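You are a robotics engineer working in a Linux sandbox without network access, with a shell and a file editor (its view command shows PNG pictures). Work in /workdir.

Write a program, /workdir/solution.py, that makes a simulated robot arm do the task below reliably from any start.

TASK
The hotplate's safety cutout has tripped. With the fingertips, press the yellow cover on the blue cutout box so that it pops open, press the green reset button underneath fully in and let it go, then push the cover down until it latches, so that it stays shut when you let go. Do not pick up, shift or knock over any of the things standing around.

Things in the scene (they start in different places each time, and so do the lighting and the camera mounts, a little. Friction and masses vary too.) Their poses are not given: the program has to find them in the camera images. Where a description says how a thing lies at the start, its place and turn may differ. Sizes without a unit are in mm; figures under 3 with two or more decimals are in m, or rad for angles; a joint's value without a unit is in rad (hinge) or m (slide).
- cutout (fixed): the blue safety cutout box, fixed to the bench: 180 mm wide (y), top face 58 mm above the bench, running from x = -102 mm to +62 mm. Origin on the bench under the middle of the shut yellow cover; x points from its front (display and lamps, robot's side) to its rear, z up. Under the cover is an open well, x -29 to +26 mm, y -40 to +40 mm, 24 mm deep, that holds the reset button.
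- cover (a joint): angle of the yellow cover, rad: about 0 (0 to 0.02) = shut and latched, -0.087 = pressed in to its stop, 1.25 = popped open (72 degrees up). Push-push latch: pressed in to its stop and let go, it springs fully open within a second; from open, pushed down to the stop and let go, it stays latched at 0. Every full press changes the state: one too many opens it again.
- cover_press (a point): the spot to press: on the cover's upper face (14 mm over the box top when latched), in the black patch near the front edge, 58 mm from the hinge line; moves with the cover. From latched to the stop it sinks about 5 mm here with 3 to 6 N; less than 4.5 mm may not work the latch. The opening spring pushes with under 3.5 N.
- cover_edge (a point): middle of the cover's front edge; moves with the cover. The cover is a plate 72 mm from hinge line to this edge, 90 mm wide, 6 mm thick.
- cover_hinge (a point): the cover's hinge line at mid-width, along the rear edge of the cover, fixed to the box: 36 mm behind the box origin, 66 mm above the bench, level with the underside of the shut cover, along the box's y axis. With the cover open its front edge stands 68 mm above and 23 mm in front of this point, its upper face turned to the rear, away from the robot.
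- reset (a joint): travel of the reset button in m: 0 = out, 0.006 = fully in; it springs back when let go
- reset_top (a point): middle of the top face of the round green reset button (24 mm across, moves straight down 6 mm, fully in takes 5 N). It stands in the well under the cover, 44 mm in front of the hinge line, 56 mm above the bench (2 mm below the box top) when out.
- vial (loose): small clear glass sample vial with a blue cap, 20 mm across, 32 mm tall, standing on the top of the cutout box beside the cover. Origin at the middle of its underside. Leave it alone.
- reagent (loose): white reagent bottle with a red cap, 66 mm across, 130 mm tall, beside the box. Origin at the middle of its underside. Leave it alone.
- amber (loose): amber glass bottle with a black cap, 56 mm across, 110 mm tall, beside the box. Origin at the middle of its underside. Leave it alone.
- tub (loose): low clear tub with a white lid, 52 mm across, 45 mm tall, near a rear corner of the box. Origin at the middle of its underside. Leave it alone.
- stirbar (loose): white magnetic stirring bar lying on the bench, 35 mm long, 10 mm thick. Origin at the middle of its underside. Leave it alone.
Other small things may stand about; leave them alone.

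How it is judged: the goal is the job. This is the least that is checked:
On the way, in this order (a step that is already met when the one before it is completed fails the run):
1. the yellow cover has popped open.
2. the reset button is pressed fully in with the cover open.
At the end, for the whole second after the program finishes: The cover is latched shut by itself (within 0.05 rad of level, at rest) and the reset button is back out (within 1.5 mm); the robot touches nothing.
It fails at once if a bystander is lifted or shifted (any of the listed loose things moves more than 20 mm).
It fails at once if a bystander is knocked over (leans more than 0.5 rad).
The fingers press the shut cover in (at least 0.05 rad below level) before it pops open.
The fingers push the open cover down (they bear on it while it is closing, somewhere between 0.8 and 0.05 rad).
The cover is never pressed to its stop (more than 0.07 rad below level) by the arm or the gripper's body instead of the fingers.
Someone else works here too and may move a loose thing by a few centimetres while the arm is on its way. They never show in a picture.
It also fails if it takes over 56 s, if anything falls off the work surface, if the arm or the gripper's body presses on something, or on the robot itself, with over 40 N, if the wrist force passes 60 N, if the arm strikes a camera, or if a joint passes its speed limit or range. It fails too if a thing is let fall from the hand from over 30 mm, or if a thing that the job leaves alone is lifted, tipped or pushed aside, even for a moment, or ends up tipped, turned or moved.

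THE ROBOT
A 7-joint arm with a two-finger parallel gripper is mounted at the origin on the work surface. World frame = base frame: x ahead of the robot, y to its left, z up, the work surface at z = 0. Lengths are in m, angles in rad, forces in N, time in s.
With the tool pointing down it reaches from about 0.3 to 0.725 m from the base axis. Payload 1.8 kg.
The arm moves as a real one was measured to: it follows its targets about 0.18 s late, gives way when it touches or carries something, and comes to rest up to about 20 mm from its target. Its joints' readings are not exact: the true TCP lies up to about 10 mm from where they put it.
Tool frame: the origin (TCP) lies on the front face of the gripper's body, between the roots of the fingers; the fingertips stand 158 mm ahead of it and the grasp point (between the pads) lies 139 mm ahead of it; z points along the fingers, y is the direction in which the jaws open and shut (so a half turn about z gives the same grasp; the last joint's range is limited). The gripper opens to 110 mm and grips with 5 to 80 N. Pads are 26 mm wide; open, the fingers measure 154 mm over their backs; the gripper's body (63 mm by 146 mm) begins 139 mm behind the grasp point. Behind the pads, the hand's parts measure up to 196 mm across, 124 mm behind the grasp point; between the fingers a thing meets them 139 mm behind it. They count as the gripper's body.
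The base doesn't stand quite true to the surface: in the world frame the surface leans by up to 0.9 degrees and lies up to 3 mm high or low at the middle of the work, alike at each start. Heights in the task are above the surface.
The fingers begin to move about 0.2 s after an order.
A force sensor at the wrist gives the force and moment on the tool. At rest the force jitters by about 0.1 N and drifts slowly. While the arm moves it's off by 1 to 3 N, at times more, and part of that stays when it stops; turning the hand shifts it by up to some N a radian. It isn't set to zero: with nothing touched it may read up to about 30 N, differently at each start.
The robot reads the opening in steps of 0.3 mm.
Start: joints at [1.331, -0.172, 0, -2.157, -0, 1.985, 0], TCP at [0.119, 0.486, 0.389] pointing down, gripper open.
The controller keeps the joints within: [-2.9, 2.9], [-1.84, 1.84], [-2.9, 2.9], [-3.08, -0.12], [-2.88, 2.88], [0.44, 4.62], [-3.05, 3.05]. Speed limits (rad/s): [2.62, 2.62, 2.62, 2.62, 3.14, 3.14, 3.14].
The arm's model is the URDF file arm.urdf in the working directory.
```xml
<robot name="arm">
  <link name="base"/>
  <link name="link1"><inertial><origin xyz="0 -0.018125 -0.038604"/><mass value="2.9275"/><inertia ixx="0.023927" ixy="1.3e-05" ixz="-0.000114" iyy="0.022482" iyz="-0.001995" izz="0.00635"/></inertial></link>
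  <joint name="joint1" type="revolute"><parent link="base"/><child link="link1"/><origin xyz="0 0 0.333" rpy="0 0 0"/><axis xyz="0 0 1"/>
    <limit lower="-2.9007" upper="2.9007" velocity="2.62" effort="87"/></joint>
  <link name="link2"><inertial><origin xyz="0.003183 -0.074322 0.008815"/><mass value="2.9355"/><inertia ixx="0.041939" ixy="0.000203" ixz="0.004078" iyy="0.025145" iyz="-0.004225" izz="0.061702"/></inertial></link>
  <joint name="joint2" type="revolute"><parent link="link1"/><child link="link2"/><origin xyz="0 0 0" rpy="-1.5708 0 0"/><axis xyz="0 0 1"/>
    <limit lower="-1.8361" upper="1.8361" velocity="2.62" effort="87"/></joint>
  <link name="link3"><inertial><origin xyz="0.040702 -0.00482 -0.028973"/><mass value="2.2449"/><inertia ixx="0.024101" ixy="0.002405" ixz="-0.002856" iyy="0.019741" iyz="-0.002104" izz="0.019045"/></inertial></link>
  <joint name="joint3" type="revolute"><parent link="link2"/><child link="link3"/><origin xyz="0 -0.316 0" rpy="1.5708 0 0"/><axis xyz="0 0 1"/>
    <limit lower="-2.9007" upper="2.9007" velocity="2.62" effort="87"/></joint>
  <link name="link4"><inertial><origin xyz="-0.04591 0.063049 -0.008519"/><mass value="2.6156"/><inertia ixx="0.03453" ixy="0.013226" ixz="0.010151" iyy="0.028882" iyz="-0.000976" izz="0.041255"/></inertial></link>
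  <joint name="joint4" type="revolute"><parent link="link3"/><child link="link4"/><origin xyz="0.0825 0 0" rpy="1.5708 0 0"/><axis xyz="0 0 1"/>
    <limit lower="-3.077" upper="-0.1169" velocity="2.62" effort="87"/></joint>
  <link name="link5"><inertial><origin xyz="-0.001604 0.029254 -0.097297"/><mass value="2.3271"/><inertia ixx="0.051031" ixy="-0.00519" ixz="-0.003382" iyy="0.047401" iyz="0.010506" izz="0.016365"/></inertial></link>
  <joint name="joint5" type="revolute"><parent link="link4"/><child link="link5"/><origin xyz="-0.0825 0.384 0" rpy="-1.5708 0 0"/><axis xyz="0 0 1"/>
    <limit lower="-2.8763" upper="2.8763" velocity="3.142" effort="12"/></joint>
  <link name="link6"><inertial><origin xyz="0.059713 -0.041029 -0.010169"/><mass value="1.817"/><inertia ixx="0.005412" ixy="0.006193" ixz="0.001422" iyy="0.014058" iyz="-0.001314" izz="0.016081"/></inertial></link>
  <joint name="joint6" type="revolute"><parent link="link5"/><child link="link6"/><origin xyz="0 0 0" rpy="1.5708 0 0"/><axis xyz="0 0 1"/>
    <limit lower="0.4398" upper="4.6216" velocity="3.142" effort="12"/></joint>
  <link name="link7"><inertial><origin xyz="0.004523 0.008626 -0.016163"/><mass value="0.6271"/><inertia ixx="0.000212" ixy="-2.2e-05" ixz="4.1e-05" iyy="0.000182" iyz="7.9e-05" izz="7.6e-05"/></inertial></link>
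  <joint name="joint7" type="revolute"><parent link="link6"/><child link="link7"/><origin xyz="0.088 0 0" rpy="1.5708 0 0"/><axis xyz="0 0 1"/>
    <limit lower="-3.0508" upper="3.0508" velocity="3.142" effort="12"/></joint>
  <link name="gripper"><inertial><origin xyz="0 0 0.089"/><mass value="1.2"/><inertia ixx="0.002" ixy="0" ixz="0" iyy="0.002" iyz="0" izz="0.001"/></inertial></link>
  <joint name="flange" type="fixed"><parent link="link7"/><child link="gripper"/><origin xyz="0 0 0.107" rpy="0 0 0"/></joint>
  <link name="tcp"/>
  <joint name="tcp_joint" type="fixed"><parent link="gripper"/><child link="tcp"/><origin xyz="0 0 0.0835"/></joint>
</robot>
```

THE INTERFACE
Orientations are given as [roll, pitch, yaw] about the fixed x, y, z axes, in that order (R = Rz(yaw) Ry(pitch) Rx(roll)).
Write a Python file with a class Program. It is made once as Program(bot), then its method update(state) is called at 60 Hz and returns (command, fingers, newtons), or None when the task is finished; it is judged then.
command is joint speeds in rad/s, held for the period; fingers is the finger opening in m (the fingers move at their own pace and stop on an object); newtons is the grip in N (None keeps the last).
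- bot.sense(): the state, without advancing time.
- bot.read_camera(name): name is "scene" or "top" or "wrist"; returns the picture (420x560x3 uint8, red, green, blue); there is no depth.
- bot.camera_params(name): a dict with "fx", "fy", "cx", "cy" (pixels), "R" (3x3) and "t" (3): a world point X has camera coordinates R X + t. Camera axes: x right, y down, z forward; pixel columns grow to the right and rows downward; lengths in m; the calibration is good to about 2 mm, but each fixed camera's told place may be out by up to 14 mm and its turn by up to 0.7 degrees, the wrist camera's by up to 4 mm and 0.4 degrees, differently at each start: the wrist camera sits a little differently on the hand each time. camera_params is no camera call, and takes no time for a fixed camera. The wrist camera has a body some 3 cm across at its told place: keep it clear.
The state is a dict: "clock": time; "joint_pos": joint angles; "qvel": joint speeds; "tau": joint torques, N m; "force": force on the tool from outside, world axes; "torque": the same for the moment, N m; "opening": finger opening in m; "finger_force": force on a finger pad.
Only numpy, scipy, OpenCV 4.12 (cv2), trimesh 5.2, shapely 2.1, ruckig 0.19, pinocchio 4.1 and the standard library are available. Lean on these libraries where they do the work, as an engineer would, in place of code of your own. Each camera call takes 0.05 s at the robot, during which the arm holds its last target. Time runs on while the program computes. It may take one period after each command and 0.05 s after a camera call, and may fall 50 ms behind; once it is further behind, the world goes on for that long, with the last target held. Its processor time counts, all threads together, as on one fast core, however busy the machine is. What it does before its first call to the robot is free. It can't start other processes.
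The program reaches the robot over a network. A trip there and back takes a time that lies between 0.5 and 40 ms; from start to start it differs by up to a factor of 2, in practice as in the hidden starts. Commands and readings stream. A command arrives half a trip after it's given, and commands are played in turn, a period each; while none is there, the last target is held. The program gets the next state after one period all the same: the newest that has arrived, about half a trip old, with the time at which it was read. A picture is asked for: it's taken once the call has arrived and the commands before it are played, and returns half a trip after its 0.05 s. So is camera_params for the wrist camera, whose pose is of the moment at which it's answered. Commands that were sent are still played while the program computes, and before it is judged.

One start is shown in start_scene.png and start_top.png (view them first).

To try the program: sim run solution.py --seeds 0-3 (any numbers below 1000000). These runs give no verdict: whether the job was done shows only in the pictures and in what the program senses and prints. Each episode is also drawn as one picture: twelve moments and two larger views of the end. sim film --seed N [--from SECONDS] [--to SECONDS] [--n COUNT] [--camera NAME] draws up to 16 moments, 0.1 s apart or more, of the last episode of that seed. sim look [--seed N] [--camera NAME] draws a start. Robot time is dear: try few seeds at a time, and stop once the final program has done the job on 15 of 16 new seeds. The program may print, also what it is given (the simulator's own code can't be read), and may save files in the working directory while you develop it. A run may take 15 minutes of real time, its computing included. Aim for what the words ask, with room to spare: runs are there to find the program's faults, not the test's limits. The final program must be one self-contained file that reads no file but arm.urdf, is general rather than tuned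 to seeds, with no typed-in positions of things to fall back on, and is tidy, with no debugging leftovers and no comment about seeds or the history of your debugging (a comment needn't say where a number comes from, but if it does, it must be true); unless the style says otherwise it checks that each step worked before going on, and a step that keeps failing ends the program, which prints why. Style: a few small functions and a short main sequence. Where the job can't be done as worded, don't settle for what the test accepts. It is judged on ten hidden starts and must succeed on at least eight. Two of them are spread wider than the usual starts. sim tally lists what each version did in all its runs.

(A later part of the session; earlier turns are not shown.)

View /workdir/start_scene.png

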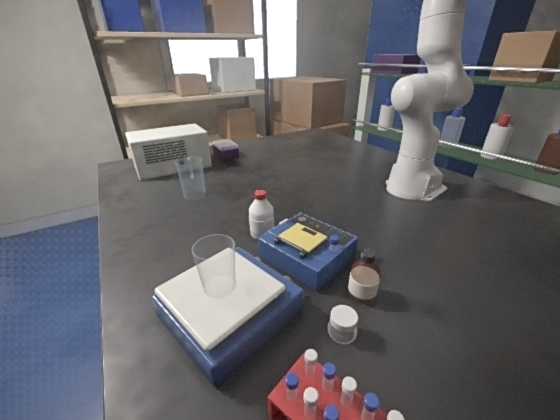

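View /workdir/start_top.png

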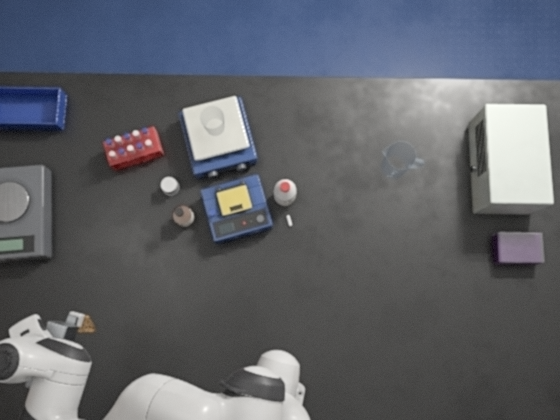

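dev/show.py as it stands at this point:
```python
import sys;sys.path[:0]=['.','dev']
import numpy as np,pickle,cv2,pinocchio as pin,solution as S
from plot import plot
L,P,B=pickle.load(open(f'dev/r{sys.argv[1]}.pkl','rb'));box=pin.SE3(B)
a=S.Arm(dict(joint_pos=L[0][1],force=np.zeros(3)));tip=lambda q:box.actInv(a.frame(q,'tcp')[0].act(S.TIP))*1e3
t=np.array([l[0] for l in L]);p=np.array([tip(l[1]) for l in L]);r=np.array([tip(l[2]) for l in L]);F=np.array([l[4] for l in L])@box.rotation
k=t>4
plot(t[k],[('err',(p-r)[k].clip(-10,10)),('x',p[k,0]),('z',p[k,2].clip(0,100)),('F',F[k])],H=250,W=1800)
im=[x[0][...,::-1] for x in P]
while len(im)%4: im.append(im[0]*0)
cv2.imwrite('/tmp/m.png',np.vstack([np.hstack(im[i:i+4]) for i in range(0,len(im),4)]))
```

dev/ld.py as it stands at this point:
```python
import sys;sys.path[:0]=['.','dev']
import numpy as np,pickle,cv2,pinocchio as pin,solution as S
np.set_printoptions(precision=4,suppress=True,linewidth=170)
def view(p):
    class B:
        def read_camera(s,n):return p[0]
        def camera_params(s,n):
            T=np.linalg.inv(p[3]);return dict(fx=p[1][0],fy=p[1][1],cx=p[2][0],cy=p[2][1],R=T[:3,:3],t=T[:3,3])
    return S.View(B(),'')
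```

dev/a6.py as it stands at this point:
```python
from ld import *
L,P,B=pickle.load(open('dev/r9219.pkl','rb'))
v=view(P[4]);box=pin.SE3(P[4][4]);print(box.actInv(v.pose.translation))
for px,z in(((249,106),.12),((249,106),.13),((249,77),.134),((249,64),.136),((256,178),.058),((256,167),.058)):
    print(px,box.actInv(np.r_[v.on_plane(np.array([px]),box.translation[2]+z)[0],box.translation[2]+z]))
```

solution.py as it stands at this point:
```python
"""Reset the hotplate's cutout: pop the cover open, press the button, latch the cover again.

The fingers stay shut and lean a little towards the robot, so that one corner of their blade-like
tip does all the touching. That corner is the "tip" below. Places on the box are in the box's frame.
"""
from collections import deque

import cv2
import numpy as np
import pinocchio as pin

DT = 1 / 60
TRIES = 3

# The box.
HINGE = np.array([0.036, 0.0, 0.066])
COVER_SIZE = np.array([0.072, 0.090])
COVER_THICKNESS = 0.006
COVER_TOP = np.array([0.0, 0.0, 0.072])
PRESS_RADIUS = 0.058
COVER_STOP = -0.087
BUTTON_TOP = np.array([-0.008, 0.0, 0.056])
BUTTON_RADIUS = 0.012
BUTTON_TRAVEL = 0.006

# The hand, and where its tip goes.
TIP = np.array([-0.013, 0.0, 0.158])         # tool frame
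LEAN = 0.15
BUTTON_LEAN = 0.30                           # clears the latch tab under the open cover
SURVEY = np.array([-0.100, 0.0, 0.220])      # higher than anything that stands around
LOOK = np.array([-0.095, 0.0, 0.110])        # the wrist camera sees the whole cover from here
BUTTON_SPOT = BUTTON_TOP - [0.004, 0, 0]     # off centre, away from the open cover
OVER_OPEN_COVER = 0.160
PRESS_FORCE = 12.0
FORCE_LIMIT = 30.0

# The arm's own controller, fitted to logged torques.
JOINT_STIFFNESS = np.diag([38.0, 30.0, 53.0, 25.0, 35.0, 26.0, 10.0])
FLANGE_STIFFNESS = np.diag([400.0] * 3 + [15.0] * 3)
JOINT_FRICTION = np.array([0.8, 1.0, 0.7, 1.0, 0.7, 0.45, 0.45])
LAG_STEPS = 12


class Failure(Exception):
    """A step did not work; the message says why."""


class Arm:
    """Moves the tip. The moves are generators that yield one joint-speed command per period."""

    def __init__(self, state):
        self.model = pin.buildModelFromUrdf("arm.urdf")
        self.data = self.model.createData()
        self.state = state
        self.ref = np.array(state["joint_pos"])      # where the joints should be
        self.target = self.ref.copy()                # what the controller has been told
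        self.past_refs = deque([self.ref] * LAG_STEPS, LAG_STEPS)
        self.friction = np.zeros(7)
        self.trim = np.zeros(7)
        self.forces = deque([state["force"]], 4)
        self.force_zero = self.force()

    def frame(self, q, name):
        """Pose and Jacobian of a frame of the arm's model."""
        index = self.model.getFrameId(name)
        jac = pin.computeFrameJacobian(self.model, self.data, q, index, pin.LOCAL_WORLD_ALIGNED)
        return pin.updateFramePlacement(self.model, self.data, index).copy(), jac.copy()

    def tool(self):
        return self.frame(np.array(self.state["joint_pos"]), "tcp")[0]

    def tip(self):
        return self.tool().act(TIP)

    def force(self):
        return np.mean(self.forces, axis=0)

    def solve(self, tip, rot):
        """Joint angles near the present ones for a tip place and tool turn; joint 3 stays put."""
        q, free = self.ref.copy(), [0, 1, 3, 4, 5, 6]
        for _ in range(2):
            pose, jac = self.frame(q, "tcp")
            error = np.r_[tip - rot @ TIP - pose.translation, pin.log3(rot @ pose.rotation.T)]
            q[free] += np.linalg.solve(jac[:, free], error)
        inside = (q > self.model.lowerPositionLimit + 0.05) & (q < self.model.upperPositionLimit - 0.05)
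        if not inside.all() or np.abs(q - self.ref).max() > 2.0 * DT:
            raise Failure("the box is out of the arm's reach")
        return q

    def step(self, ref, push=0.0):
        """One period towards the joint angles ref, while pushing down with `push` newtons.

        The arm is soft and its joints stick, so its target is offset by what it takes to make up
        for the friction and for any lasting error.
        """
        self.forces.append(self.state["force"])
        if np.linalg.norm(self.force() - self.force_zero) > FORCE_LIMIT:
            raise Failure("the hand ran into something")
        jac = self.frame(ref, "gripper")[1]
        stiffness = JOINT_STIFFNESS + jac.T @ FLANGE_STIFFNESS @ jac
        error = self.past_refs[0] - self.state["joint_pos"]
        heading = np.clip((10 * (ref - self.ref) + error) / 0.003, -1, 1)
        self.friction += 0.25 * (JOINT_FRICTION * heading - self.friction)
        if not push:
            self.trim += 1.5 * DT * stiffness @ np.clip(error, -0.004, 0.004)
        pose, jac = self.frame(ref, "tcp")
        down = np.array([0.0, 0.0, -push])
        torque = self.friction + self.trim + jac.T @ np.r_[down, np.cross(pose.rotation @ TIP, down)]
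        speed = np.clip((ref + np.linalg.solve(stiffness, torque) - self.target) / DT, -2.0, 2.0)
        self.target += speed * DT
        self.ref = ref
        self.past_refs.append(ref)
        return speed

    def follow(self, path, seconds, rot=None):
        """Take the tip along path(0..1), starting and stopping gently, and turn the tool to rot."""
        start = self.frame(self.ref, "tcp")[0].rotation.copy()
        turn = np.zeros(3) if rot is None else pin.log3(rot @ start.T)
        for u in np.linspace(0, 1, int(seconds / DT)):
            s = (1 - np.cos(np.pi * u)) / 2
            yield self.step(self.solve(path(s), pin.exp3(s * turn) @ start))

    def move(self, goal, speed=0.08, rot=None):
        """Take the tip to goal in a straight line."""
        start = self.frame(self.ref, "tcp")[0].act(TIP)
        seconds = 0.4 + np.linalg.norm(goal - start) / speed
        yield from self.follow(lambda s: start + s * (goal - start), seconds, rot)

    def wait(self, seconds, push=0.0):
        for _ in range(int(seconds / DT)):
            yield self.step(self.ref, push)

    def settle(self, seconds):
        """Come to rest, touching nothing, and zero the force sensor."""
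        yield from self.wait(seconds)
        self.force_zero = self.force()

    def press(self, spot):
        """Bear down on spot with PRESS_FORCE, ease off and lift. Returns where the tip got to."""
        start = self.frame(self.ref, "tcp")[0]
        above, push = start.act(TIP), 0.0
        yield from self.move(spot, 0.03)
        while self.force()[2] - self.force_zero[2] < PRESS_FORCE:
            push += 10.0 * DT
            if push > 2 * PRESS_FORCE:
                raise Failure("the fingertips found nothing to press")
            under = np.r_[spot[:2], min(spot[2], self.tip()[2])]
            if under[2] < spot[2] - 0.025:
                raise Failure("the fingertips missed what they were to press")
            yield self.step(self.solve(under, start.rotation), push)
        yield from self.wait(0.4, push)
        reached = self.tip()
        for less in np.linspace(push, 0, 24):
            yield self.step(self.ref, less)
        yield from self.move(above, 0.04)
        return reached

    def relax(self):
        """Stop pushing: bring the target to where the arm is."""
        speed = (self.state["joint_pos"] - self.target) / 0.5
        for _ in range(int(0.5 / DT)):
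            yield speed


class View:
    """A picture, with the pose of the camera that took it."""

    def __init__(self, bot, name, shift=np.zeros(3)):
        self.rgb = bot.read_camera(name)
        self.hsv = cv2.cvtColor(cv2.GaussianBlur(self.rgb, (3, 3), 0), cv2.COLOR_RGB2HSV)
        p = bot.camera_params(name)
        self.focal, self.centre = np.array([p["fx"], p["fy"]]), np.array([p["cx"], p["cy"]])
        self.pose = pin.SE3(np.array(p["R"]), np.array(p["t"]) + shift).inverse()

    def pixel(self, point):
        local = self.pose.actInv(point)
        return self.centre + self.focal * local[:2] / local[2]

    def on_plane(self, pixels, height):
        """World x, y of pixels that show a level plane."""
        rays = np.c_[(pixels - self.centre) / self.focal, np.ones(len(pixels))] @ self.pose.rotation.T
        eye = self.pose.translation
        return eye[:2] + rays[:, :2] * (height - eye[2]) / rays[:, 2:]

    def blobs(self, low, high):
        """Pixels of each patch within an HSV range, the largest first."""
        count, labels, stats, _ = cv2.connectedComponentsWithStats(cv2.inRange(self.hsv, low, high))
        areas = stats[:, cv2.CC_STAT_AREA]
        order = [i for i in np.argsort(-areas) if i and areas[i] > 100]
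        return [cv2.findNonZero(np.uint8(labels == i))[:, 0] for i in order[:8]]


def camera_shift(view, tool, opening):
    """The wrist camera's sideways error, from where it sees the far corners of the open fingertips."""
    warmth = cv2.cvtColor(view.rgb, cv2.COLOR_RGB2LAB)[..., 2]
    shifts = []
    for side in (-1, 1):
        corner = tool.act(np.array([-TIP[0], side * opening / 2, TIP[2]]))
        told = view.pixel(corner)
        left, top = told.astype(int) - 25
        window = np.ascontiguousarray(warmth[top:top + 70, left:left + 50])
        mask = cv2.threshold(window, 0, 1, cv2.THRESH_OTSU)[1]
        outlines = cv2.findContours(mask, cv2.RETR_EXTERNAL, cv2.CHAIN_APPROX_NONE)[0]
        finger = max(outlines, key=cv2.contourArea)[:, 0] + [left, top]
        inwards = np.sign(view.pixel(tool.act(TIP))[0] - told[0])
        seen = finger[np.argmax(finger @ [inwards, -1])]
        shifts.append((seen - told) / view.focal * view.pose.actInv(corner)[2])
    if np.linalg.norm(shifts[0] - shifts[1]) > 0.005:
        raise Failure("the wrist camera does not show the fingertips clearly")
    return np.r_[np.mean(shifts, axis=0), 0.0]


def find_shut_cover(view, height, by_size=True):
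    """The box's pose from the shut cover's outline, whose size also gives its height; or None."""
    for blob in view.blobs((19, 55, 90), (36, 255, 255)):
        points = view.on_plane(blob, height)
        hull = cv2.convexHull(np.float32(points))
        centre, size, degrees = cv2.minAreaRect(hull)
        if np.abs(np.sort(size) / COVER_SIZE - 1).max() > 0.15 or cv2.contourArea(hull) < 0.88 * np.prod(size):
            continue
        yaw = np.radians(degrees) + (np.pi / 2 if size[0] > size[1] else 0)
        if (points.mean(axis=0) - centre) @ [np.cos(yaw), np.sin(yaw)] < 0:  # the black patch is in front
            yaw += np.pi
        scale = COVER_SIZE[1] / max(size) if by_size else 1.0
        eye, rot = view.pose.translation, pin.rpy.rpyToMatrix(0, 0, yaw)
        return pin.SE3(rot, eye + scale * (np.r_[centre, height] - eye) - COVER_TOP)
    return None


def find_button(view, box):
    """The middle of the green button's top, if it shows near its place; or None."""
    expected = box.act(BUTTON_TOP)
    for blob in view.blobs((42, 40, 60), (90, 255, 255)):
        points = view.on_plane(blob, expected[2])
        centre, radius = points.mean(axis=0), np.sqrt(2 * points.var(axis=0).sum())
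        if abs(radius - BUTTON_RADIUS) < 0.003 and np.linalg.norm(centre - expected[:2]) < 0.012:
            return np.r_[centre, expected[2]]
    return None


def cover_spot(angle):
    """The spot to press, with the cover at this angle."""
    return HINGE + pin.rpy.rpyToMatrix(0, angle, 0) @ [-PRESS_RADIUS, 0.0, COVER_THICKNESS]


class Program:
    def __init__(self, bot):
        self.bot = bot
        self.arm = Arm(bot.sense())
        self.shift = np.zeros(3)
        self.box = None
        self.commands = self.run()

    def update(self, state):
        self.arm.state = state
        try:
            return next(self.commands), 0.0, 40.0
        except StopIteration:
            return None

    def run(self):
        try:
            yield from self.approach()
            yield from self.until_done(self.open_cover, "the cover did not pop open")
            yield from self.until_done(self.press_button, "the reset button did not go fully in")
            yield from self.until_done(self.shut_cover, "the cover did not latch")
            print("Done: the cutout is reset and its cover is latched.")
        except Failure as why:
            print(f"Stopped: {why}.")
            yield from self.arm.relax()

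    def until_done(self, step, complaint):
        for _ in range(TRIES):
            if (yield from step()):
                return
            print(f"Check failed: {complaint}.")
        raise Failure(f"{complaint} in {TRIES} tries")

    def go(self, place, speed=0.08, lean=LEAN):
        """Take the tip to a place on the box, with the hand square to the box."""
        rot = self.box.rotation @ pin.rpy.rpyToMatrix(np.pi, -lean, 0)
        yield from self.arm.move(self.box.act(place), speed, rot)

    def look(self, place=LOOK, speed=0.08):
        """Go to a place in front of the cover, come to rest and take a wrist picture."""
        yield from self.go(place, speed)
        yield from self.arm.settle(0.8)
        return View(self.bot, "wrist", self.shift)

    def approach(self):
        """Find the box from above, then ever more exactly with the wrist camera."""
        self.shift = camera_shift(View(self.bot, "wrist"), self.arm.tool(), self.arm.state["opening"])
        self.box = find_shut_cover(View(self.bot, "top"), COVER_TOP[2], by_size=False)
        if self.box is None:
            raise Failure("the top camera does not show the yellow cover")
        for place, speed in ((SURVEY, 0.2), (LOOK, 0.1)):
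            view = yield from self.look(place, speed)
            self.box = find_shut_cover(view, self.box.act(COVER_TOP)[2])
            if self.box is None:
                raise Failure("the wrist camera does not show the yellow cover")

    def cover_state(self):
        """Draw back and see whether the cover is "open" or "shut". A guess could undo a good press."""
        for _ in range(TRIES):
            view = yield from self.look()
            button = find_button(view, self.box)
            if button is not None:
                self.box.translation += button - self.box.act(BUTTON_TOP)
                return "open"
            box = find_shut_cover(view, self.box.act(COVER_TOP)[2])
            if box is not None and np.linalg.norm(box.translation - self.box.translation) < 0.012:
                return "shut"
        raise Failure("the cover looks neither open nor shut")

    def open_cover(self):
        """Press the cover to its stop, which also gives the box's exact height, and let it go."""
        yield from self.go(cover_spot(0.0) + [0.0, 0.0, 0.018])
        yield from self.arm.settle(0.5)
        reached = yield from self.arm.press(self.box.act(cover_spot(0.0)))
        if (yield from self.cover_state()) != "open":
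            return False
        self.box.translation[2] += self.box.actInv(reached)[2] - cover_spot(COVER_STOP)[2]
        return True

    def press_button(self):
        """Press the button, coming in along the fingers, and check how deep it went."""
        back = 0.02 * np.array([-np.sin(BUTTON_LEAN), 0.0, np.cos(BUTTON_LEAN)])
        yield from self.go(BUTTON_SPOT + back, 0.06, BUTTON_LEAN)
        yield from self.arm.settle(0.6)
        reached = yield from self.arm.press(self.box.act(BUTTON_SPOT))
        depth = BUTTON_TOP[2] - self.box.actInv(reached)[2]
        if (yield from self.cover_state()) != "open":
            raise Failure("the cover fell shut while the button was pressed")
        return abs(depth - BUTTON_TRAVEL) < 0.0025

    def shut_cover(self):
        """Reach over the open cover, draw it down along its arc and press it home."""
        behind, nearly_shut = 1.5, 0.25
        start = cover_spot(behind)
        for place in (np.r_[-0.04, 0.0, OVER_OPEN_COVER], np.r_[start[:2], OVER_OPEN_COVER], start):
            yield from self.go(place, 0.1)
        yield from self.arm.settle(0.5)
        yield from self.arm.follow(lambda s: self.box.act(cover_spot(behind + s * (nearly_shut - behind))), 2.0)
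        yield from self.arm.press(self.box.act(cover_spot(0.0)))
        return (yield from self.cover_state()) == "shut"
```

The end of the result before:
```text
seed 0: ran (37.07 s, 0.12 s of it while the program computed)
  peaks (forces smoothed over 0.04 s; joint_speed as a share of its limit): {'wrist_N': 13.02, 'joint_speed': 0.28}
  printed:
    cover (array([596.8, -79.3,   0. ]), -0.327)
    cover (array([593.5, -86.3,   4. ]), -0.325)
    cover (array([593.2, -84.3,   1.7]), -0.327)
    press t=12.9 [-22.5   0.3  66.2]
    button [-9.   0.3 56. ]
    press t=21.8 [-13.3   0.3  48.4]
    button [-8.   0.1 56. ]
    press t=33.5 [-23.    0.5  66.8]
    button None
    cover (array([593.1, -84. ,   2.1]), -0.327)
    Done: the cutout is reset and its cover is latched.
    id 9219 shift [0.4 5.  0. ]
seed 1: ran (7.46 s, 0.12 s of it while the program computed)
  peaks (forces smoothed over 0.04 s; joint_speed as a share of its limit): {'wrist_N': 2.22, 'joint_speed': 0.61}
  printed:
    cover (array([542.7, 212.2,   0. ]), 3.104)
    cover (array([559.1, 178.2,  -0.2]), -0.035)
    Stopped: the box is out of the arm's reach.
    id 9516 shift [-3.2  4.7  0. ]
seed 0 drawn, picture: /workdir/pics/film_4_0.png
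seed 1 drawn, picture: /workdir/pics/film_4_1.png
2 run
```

```bash
cd /workdir; python - <<'E'
s=open('solution.py').read()
a="if (points.mean(axis=0) - centre) @ [np.cos(yaw), np.sin(yaw)] < 0:  # the black patch is in front"
assert a in s
s=s.replace(a,"if np.dot(centre, [np.cos(yaw), np.sin(yaw)]) < 0:  # the box's front is on the robot's side")
s=s.replace("""        points = view.on_plane(blob, height)
        hull = cv2.convexHull(np.float32(points))
""","""        hull = cv2.convexHull(np.float32(view.on_plane(blob, height)))
""")
open('solution.py','w').write(s)
E
python dev/show.py 9219
```

View /tmp/p.png

View /workdir/pics/film_4_0.png

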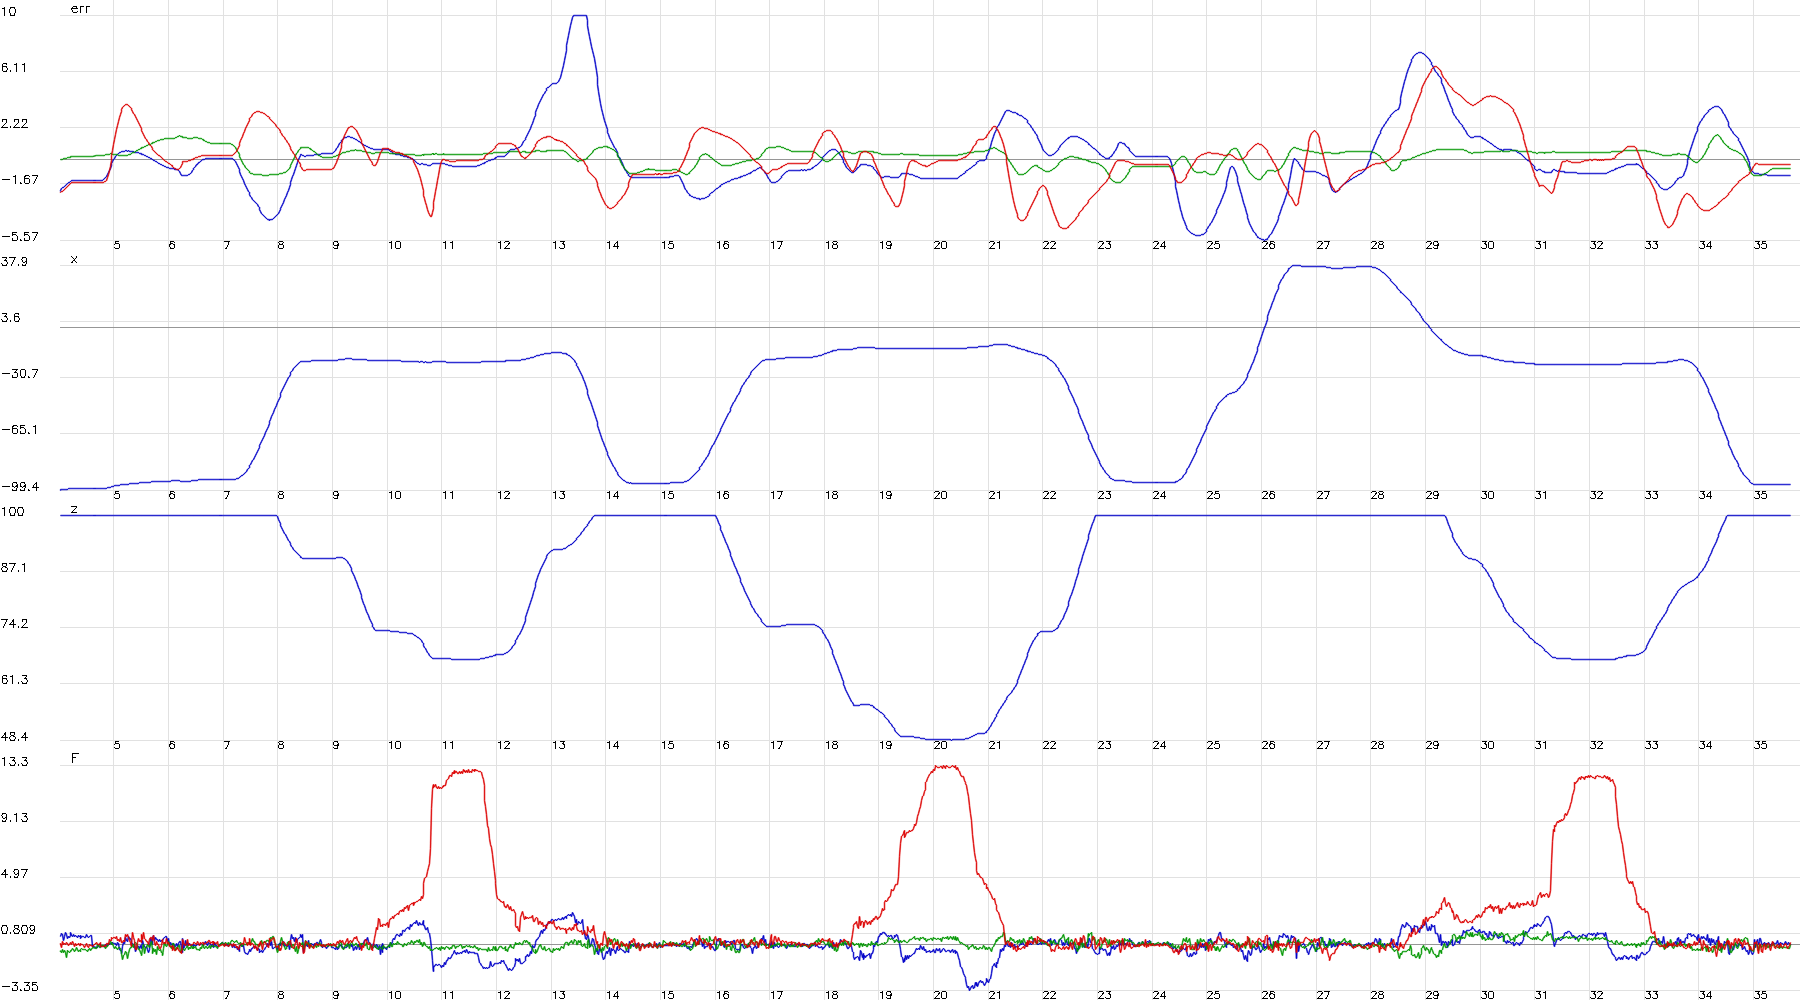

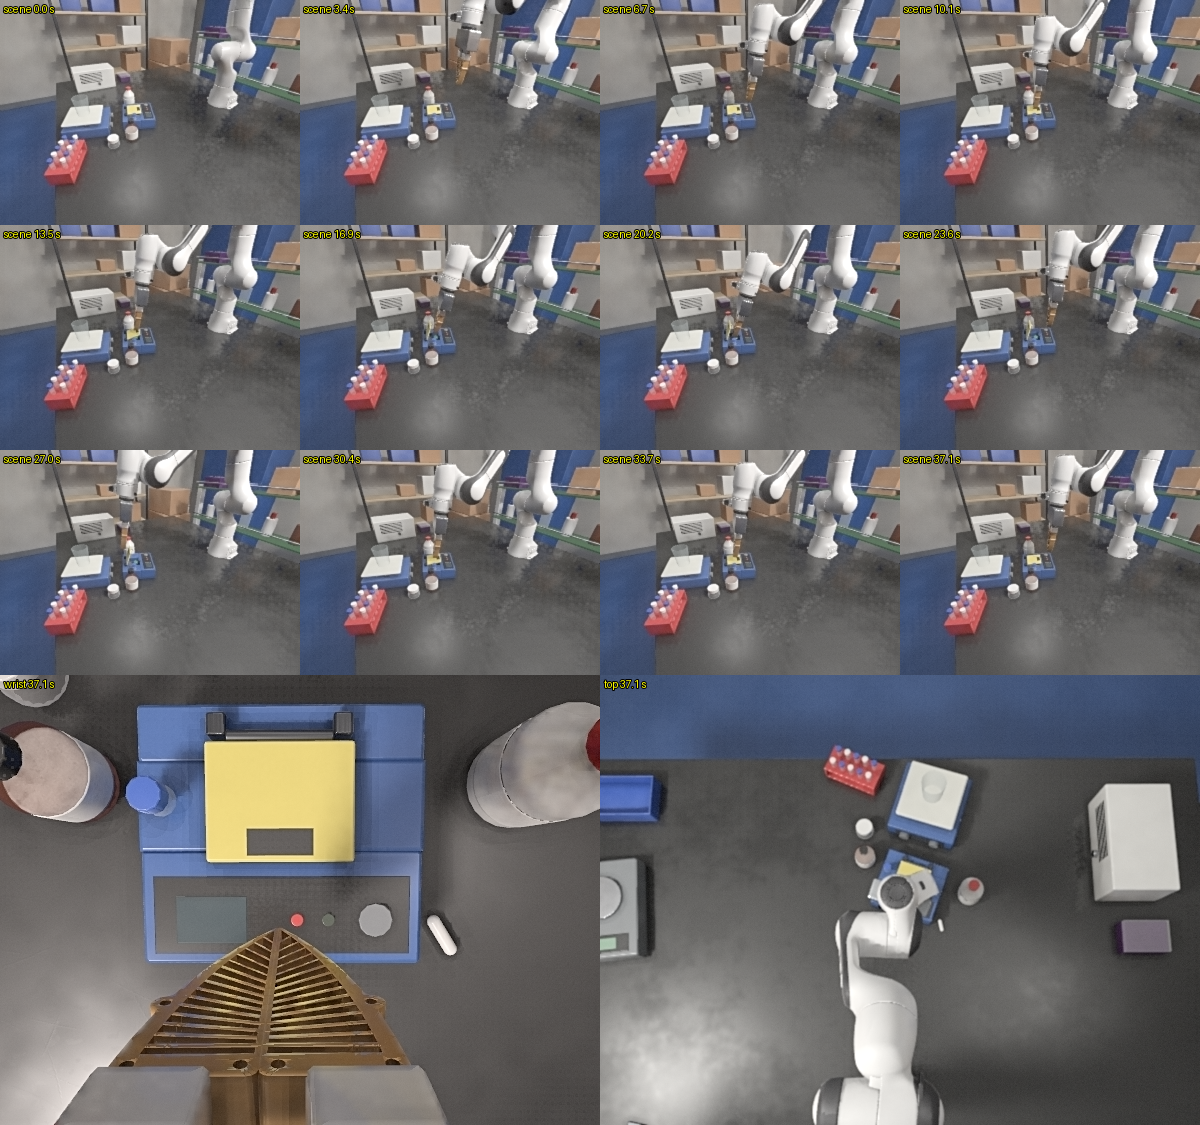

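```bash
cd /workdir; sed -i 's/return abs(depth - BUTTON_TRAVEL) < 0.0025/return -0.001 < depth - BUTTON_TRAVEL < 0.004/' solution.py
mkdir -p dev/lk; for s in $(seq 10 39); do for c in top wrist; do f=$(sim look --seed $s --camera $c | awk '{print $2}'); mv $f dev/lk/${c}_$s.png; done; done
cat > dev/a7.py <<'E'
from ld import *
L,P,B=pickle.load(open('dev/r9219.pkl','rb'))
a=S.Arm(dict(joint_pos=L[0][1],force=np.zeros(3)));T=[];W=[]
for s in range(10,40):
    im=cv2.imread(f'dev/lk/top_{s}.png')[...,::-1].copy();v=view((im,)+P[1][1:]);b=S.find_shut_cover(v,.072,False)
    bl=v.blobs((19,55,90),(36,255,255));z=[(np.sort(cv2.minAreaRect(h:=cv2.convexHull(np.float32(v.on_plane(x,.072))))[1])/S.COVER_SIZE,round(cv2.contourArea(h)/np.prod(cv2.minAreaRect(h)[1]),2),np.median(v.hsv[x[:,1],x[:,0]],0)) for x in bl[:1]]
    iw=cv2.imread(f'dev/lk/wrist_{s}.png')[...,::-1].copy()
    try: sh=S.camera_shift(view((iw,)+P[0][1:]),a.tool(),.11)*1e3
    except Exception as e: sh=e
    print(s,b and (b.translation[:2],round(float(pin.rpy.matrixToRpy(b.rotation)[2]),2)),z,sh)
    T.append(cv2.resize(im,None,fx=.55,fy=.55));W.append(cv2.resize(iw,None,fx=.55,fy=.55))
for n,X in(('m',T),('z',W)): cv2.imwrite(f'/tmp/{n}.png',np.vstack([np.hstack(X[i:i+6]) for i in range(0,30,6)])[...,::-1])
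bad=0
for x in(.42,.5,.6,.68,.72):
  for y in(-.3,0,.3):
    for yaw in(-.7,0,.7):
        a=S.Arm(dict(joint_pos=L[0][1],force=np.zeros(3)));box=pin.SE3(pin.rpy.rpyToMatrix(0,0,yaw),np.r_[x,y,0])
        try:
            for p,l,sp in((S.SURVEY,.15,.2),(S.LOOK,.15,.1),(S.BUTTON_SPOT,.3,.06),(S.LOOK,.15,.08),(np.r_[.038,0,.16],.15,.1)):
                for c in a.move(box.act(p),sp,box.rotation@pin.rpy.rpyToMatrix(np.pi,-l,0)): pass
        except S.Failure as e: print(x,y,yaw,p,a.ref)
E
python dev/a7.py
```

View /tmp/m.png

View /tmp/z.png

```text
10 (array([ 0.6392, -0.102 ]), -0.29) [(array([0.9971, 0.9479]), np.float64(0.94), array([ 28.,  93., 225.]))] [-2.9414  4.1536  0.    ]
11 (array([0.4752, 0.0788]), -0.38) [(array([1.0044, 0.9518]), np.float64(0.95), array([ 28.,  94., 220.]))] [1.4779 5.2586 0.    ]
12 (array([0.5352, 0.1458]), -0.58) [(array([1.0559, 0.9904]), np.float64(0.95), array([ 26.,  93., 216.]))] [-0.7315  2.7725  0.    ]
13 (array([ 0.5897, -0.0174]), 0.04) [(array([0.989 , 0.9972]), np.float64(0.94), array([ 24.,  94., 223.]))] [2.3067 3.0488 0.    ]
14 (array([0.5884, 0.0002]), 0.54) [(array([1.036 , 0.9926]), np.float64(0.94), array([ 23.,  96., 222.]))] [0.3732 4.7061 0.    ]
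15 (array([0.613, 0.08 ]), -0.34) [(array([1.0553, 0.9647]), np.float64(0.93), array([ 26.,  89., 217.]))] [-4.3221  3.8775  0.    ]
16 (array([ 0.5372, -0.1504]), -0.19) [(array([0.9787, 0.9511]), np.float64(0.95), array([ 26.,  92., 222.]))] [-1.0078  5.8109  0.    ]
17 (array([ 0.5653, -0.1135]), -0.07) [(array([1.0199, 1.0081]), np.float64(0.94), array([ 23.,  96., 229.]))] [-0.7315  1.1154  0.    ]
18 (array([ 0.5056, -0.0342]), -0.25) [(array([1.0464, 0.9882]), np.float64(0.93), array([ 26.,  98., 179.]))] [0.3733 5.5347 0.    ]
19 (array([0.4881, 0.2069]), -0.16) [(array([1.0203, 0.9937]), np.float64(0.94), array([ 21.,  97., 207.]))] [-2.1126  3.0488  0.    ]
20 (array([0.4926, 0.0618]), -0.07) [(array([1.0099, 0.982 ]), np.float64(0.95), array([ 23.,  98., 224.]))] [-0.4553  3.6012  0.    ]
21 (array([0.5133, 0.0902]), -0.4) [(array([1.0127, 0.9757]), np.float64(0.95), array([ 21.,  86., 235.]))] [0.6495 1.6677 0.    ]
22 (array([ 0.4668, -0.189 ]), -0.01) [(array([1.0728, 0.983 ]), np.float64(0.94), array([ 23.,  97., 228.]))] [0.9255 3.6011 0.    ]
23 (array([0.6305, 0.079 ]), -0.01) [(array([1.0249, 0.9376]), np.float64(0.95), array([ 23.,  94., 226.]))] [0.3733 5.2585 0.    ]
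24 (array([ 0.5028, -0.157 ]), 0.08) [(array([1.0155, 1.001 ]), np.float64(0.94), array([ 24.,  97., 214.]))] [-3.2176 -0.542   0.    ]
25 (array([ 0.5953, -0.2918]), 0.11) [(array([1.037 , 0.9642]), np.float64(0.93), array([ 21.,  85., 227.]))] [-2.665   4.4298  0.    ]
26 (array([ 0.5152, -0.0782]), 0.11) [(array([1.0079, 0.9699]), np.float64(0.92), array([ 28.,  93., 198.]))] [-1.284   6.0872  0.    ]
27 (array([ 0.6063, -0.1341]), -0.17) [(array([1.0069, 0.9394]), np.float64(0.95), array([ 25.,  88., 225.]))] [2.859 1.944 0.   ]
28 (array([0.6001, 0.1043]), -0.36) [(array([1.0683, 0.9773]), np.float64(0.95), array([ 21. ,  96.5, 220. ]))] [-1.8365  0.0106  0.    ]
29 (array([ 0.5257, -0.1424]), -0.07) [(array([1.0156, 0.9851]), np.float64(0.94), array([ 26.,  95., 229.]))] [0.0971 5.2583 0.    ]
30 (array([0.4619, 0.0951]), -0.0) [(array([0.9903, 0.9473]), np.float64(0.96), array([ 25.,  92., 217.]))] [-0.4555  4.1536  0.    ]
31 (array([ 0.5425, -0.1515]), -0.07) [(array([0.9836, 0.9609]), np.float64(0.95), array([ 22., 100., 225.]))] [2.8592 0.8393 0.    ]
32 (array([ 0.5242, -0.2   ]), 0.34) [(array([1.0641, 1.0127]), np.float64(0.94), array([ 24., 103., 224.]))] [-1.0078  2.7727  0.    ]
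33 (array([ 0.4898, -0.0001]), -0.56) [(array([0.9811, 0.9638]), np.float64(0.96), array([ 26.,  96., 227.]))] [-0.1791 -1.3705  0.    ]
34 (array([0.4981, 0.0771]), 0.48) [(array([1.025 , 0.9902]), np.float64(0.95), array([ 23.,  93., 214.]))] [-1.284   5.5346  0.    ]
35 (array([ 0.518 , -0.0571]), -0.16) [(array([1.0334, 0.9894]), np.float64(0.96), array([ 24.,  94., 220.]))] [0.3731 4.1536 0.    ]
36 (array([ 0.4686, -0.0652]), -0.44) [(array([1.0329, 0.9525]), np.float64(0.94), array([ 25.,  88., 224.]))] [0.9255 1.3915 0.    ]
37 (array([ 0.5104, -0.0532]), -0.11) [(array([1.0105, 1.0119]), np.float64(0.94), array([ 27.,  95., 228.]))] [-1.008   2.2202  0.    ]
38 (array([ 0.6016, -0.139 ]), -0.01) [(array([0.9767, 0.9334]), np.float64(0.96), array([ 25.,  90., 221.]))] [0.3732 5.2585 0.    ]
39 (array([0.5694, 0.0873]), -0.26) [(array([1.0577, 0.9702]), np.float64(0.95), array([ 21.,  98., 221.]))] [1.478  1.6677 0.    ]
```

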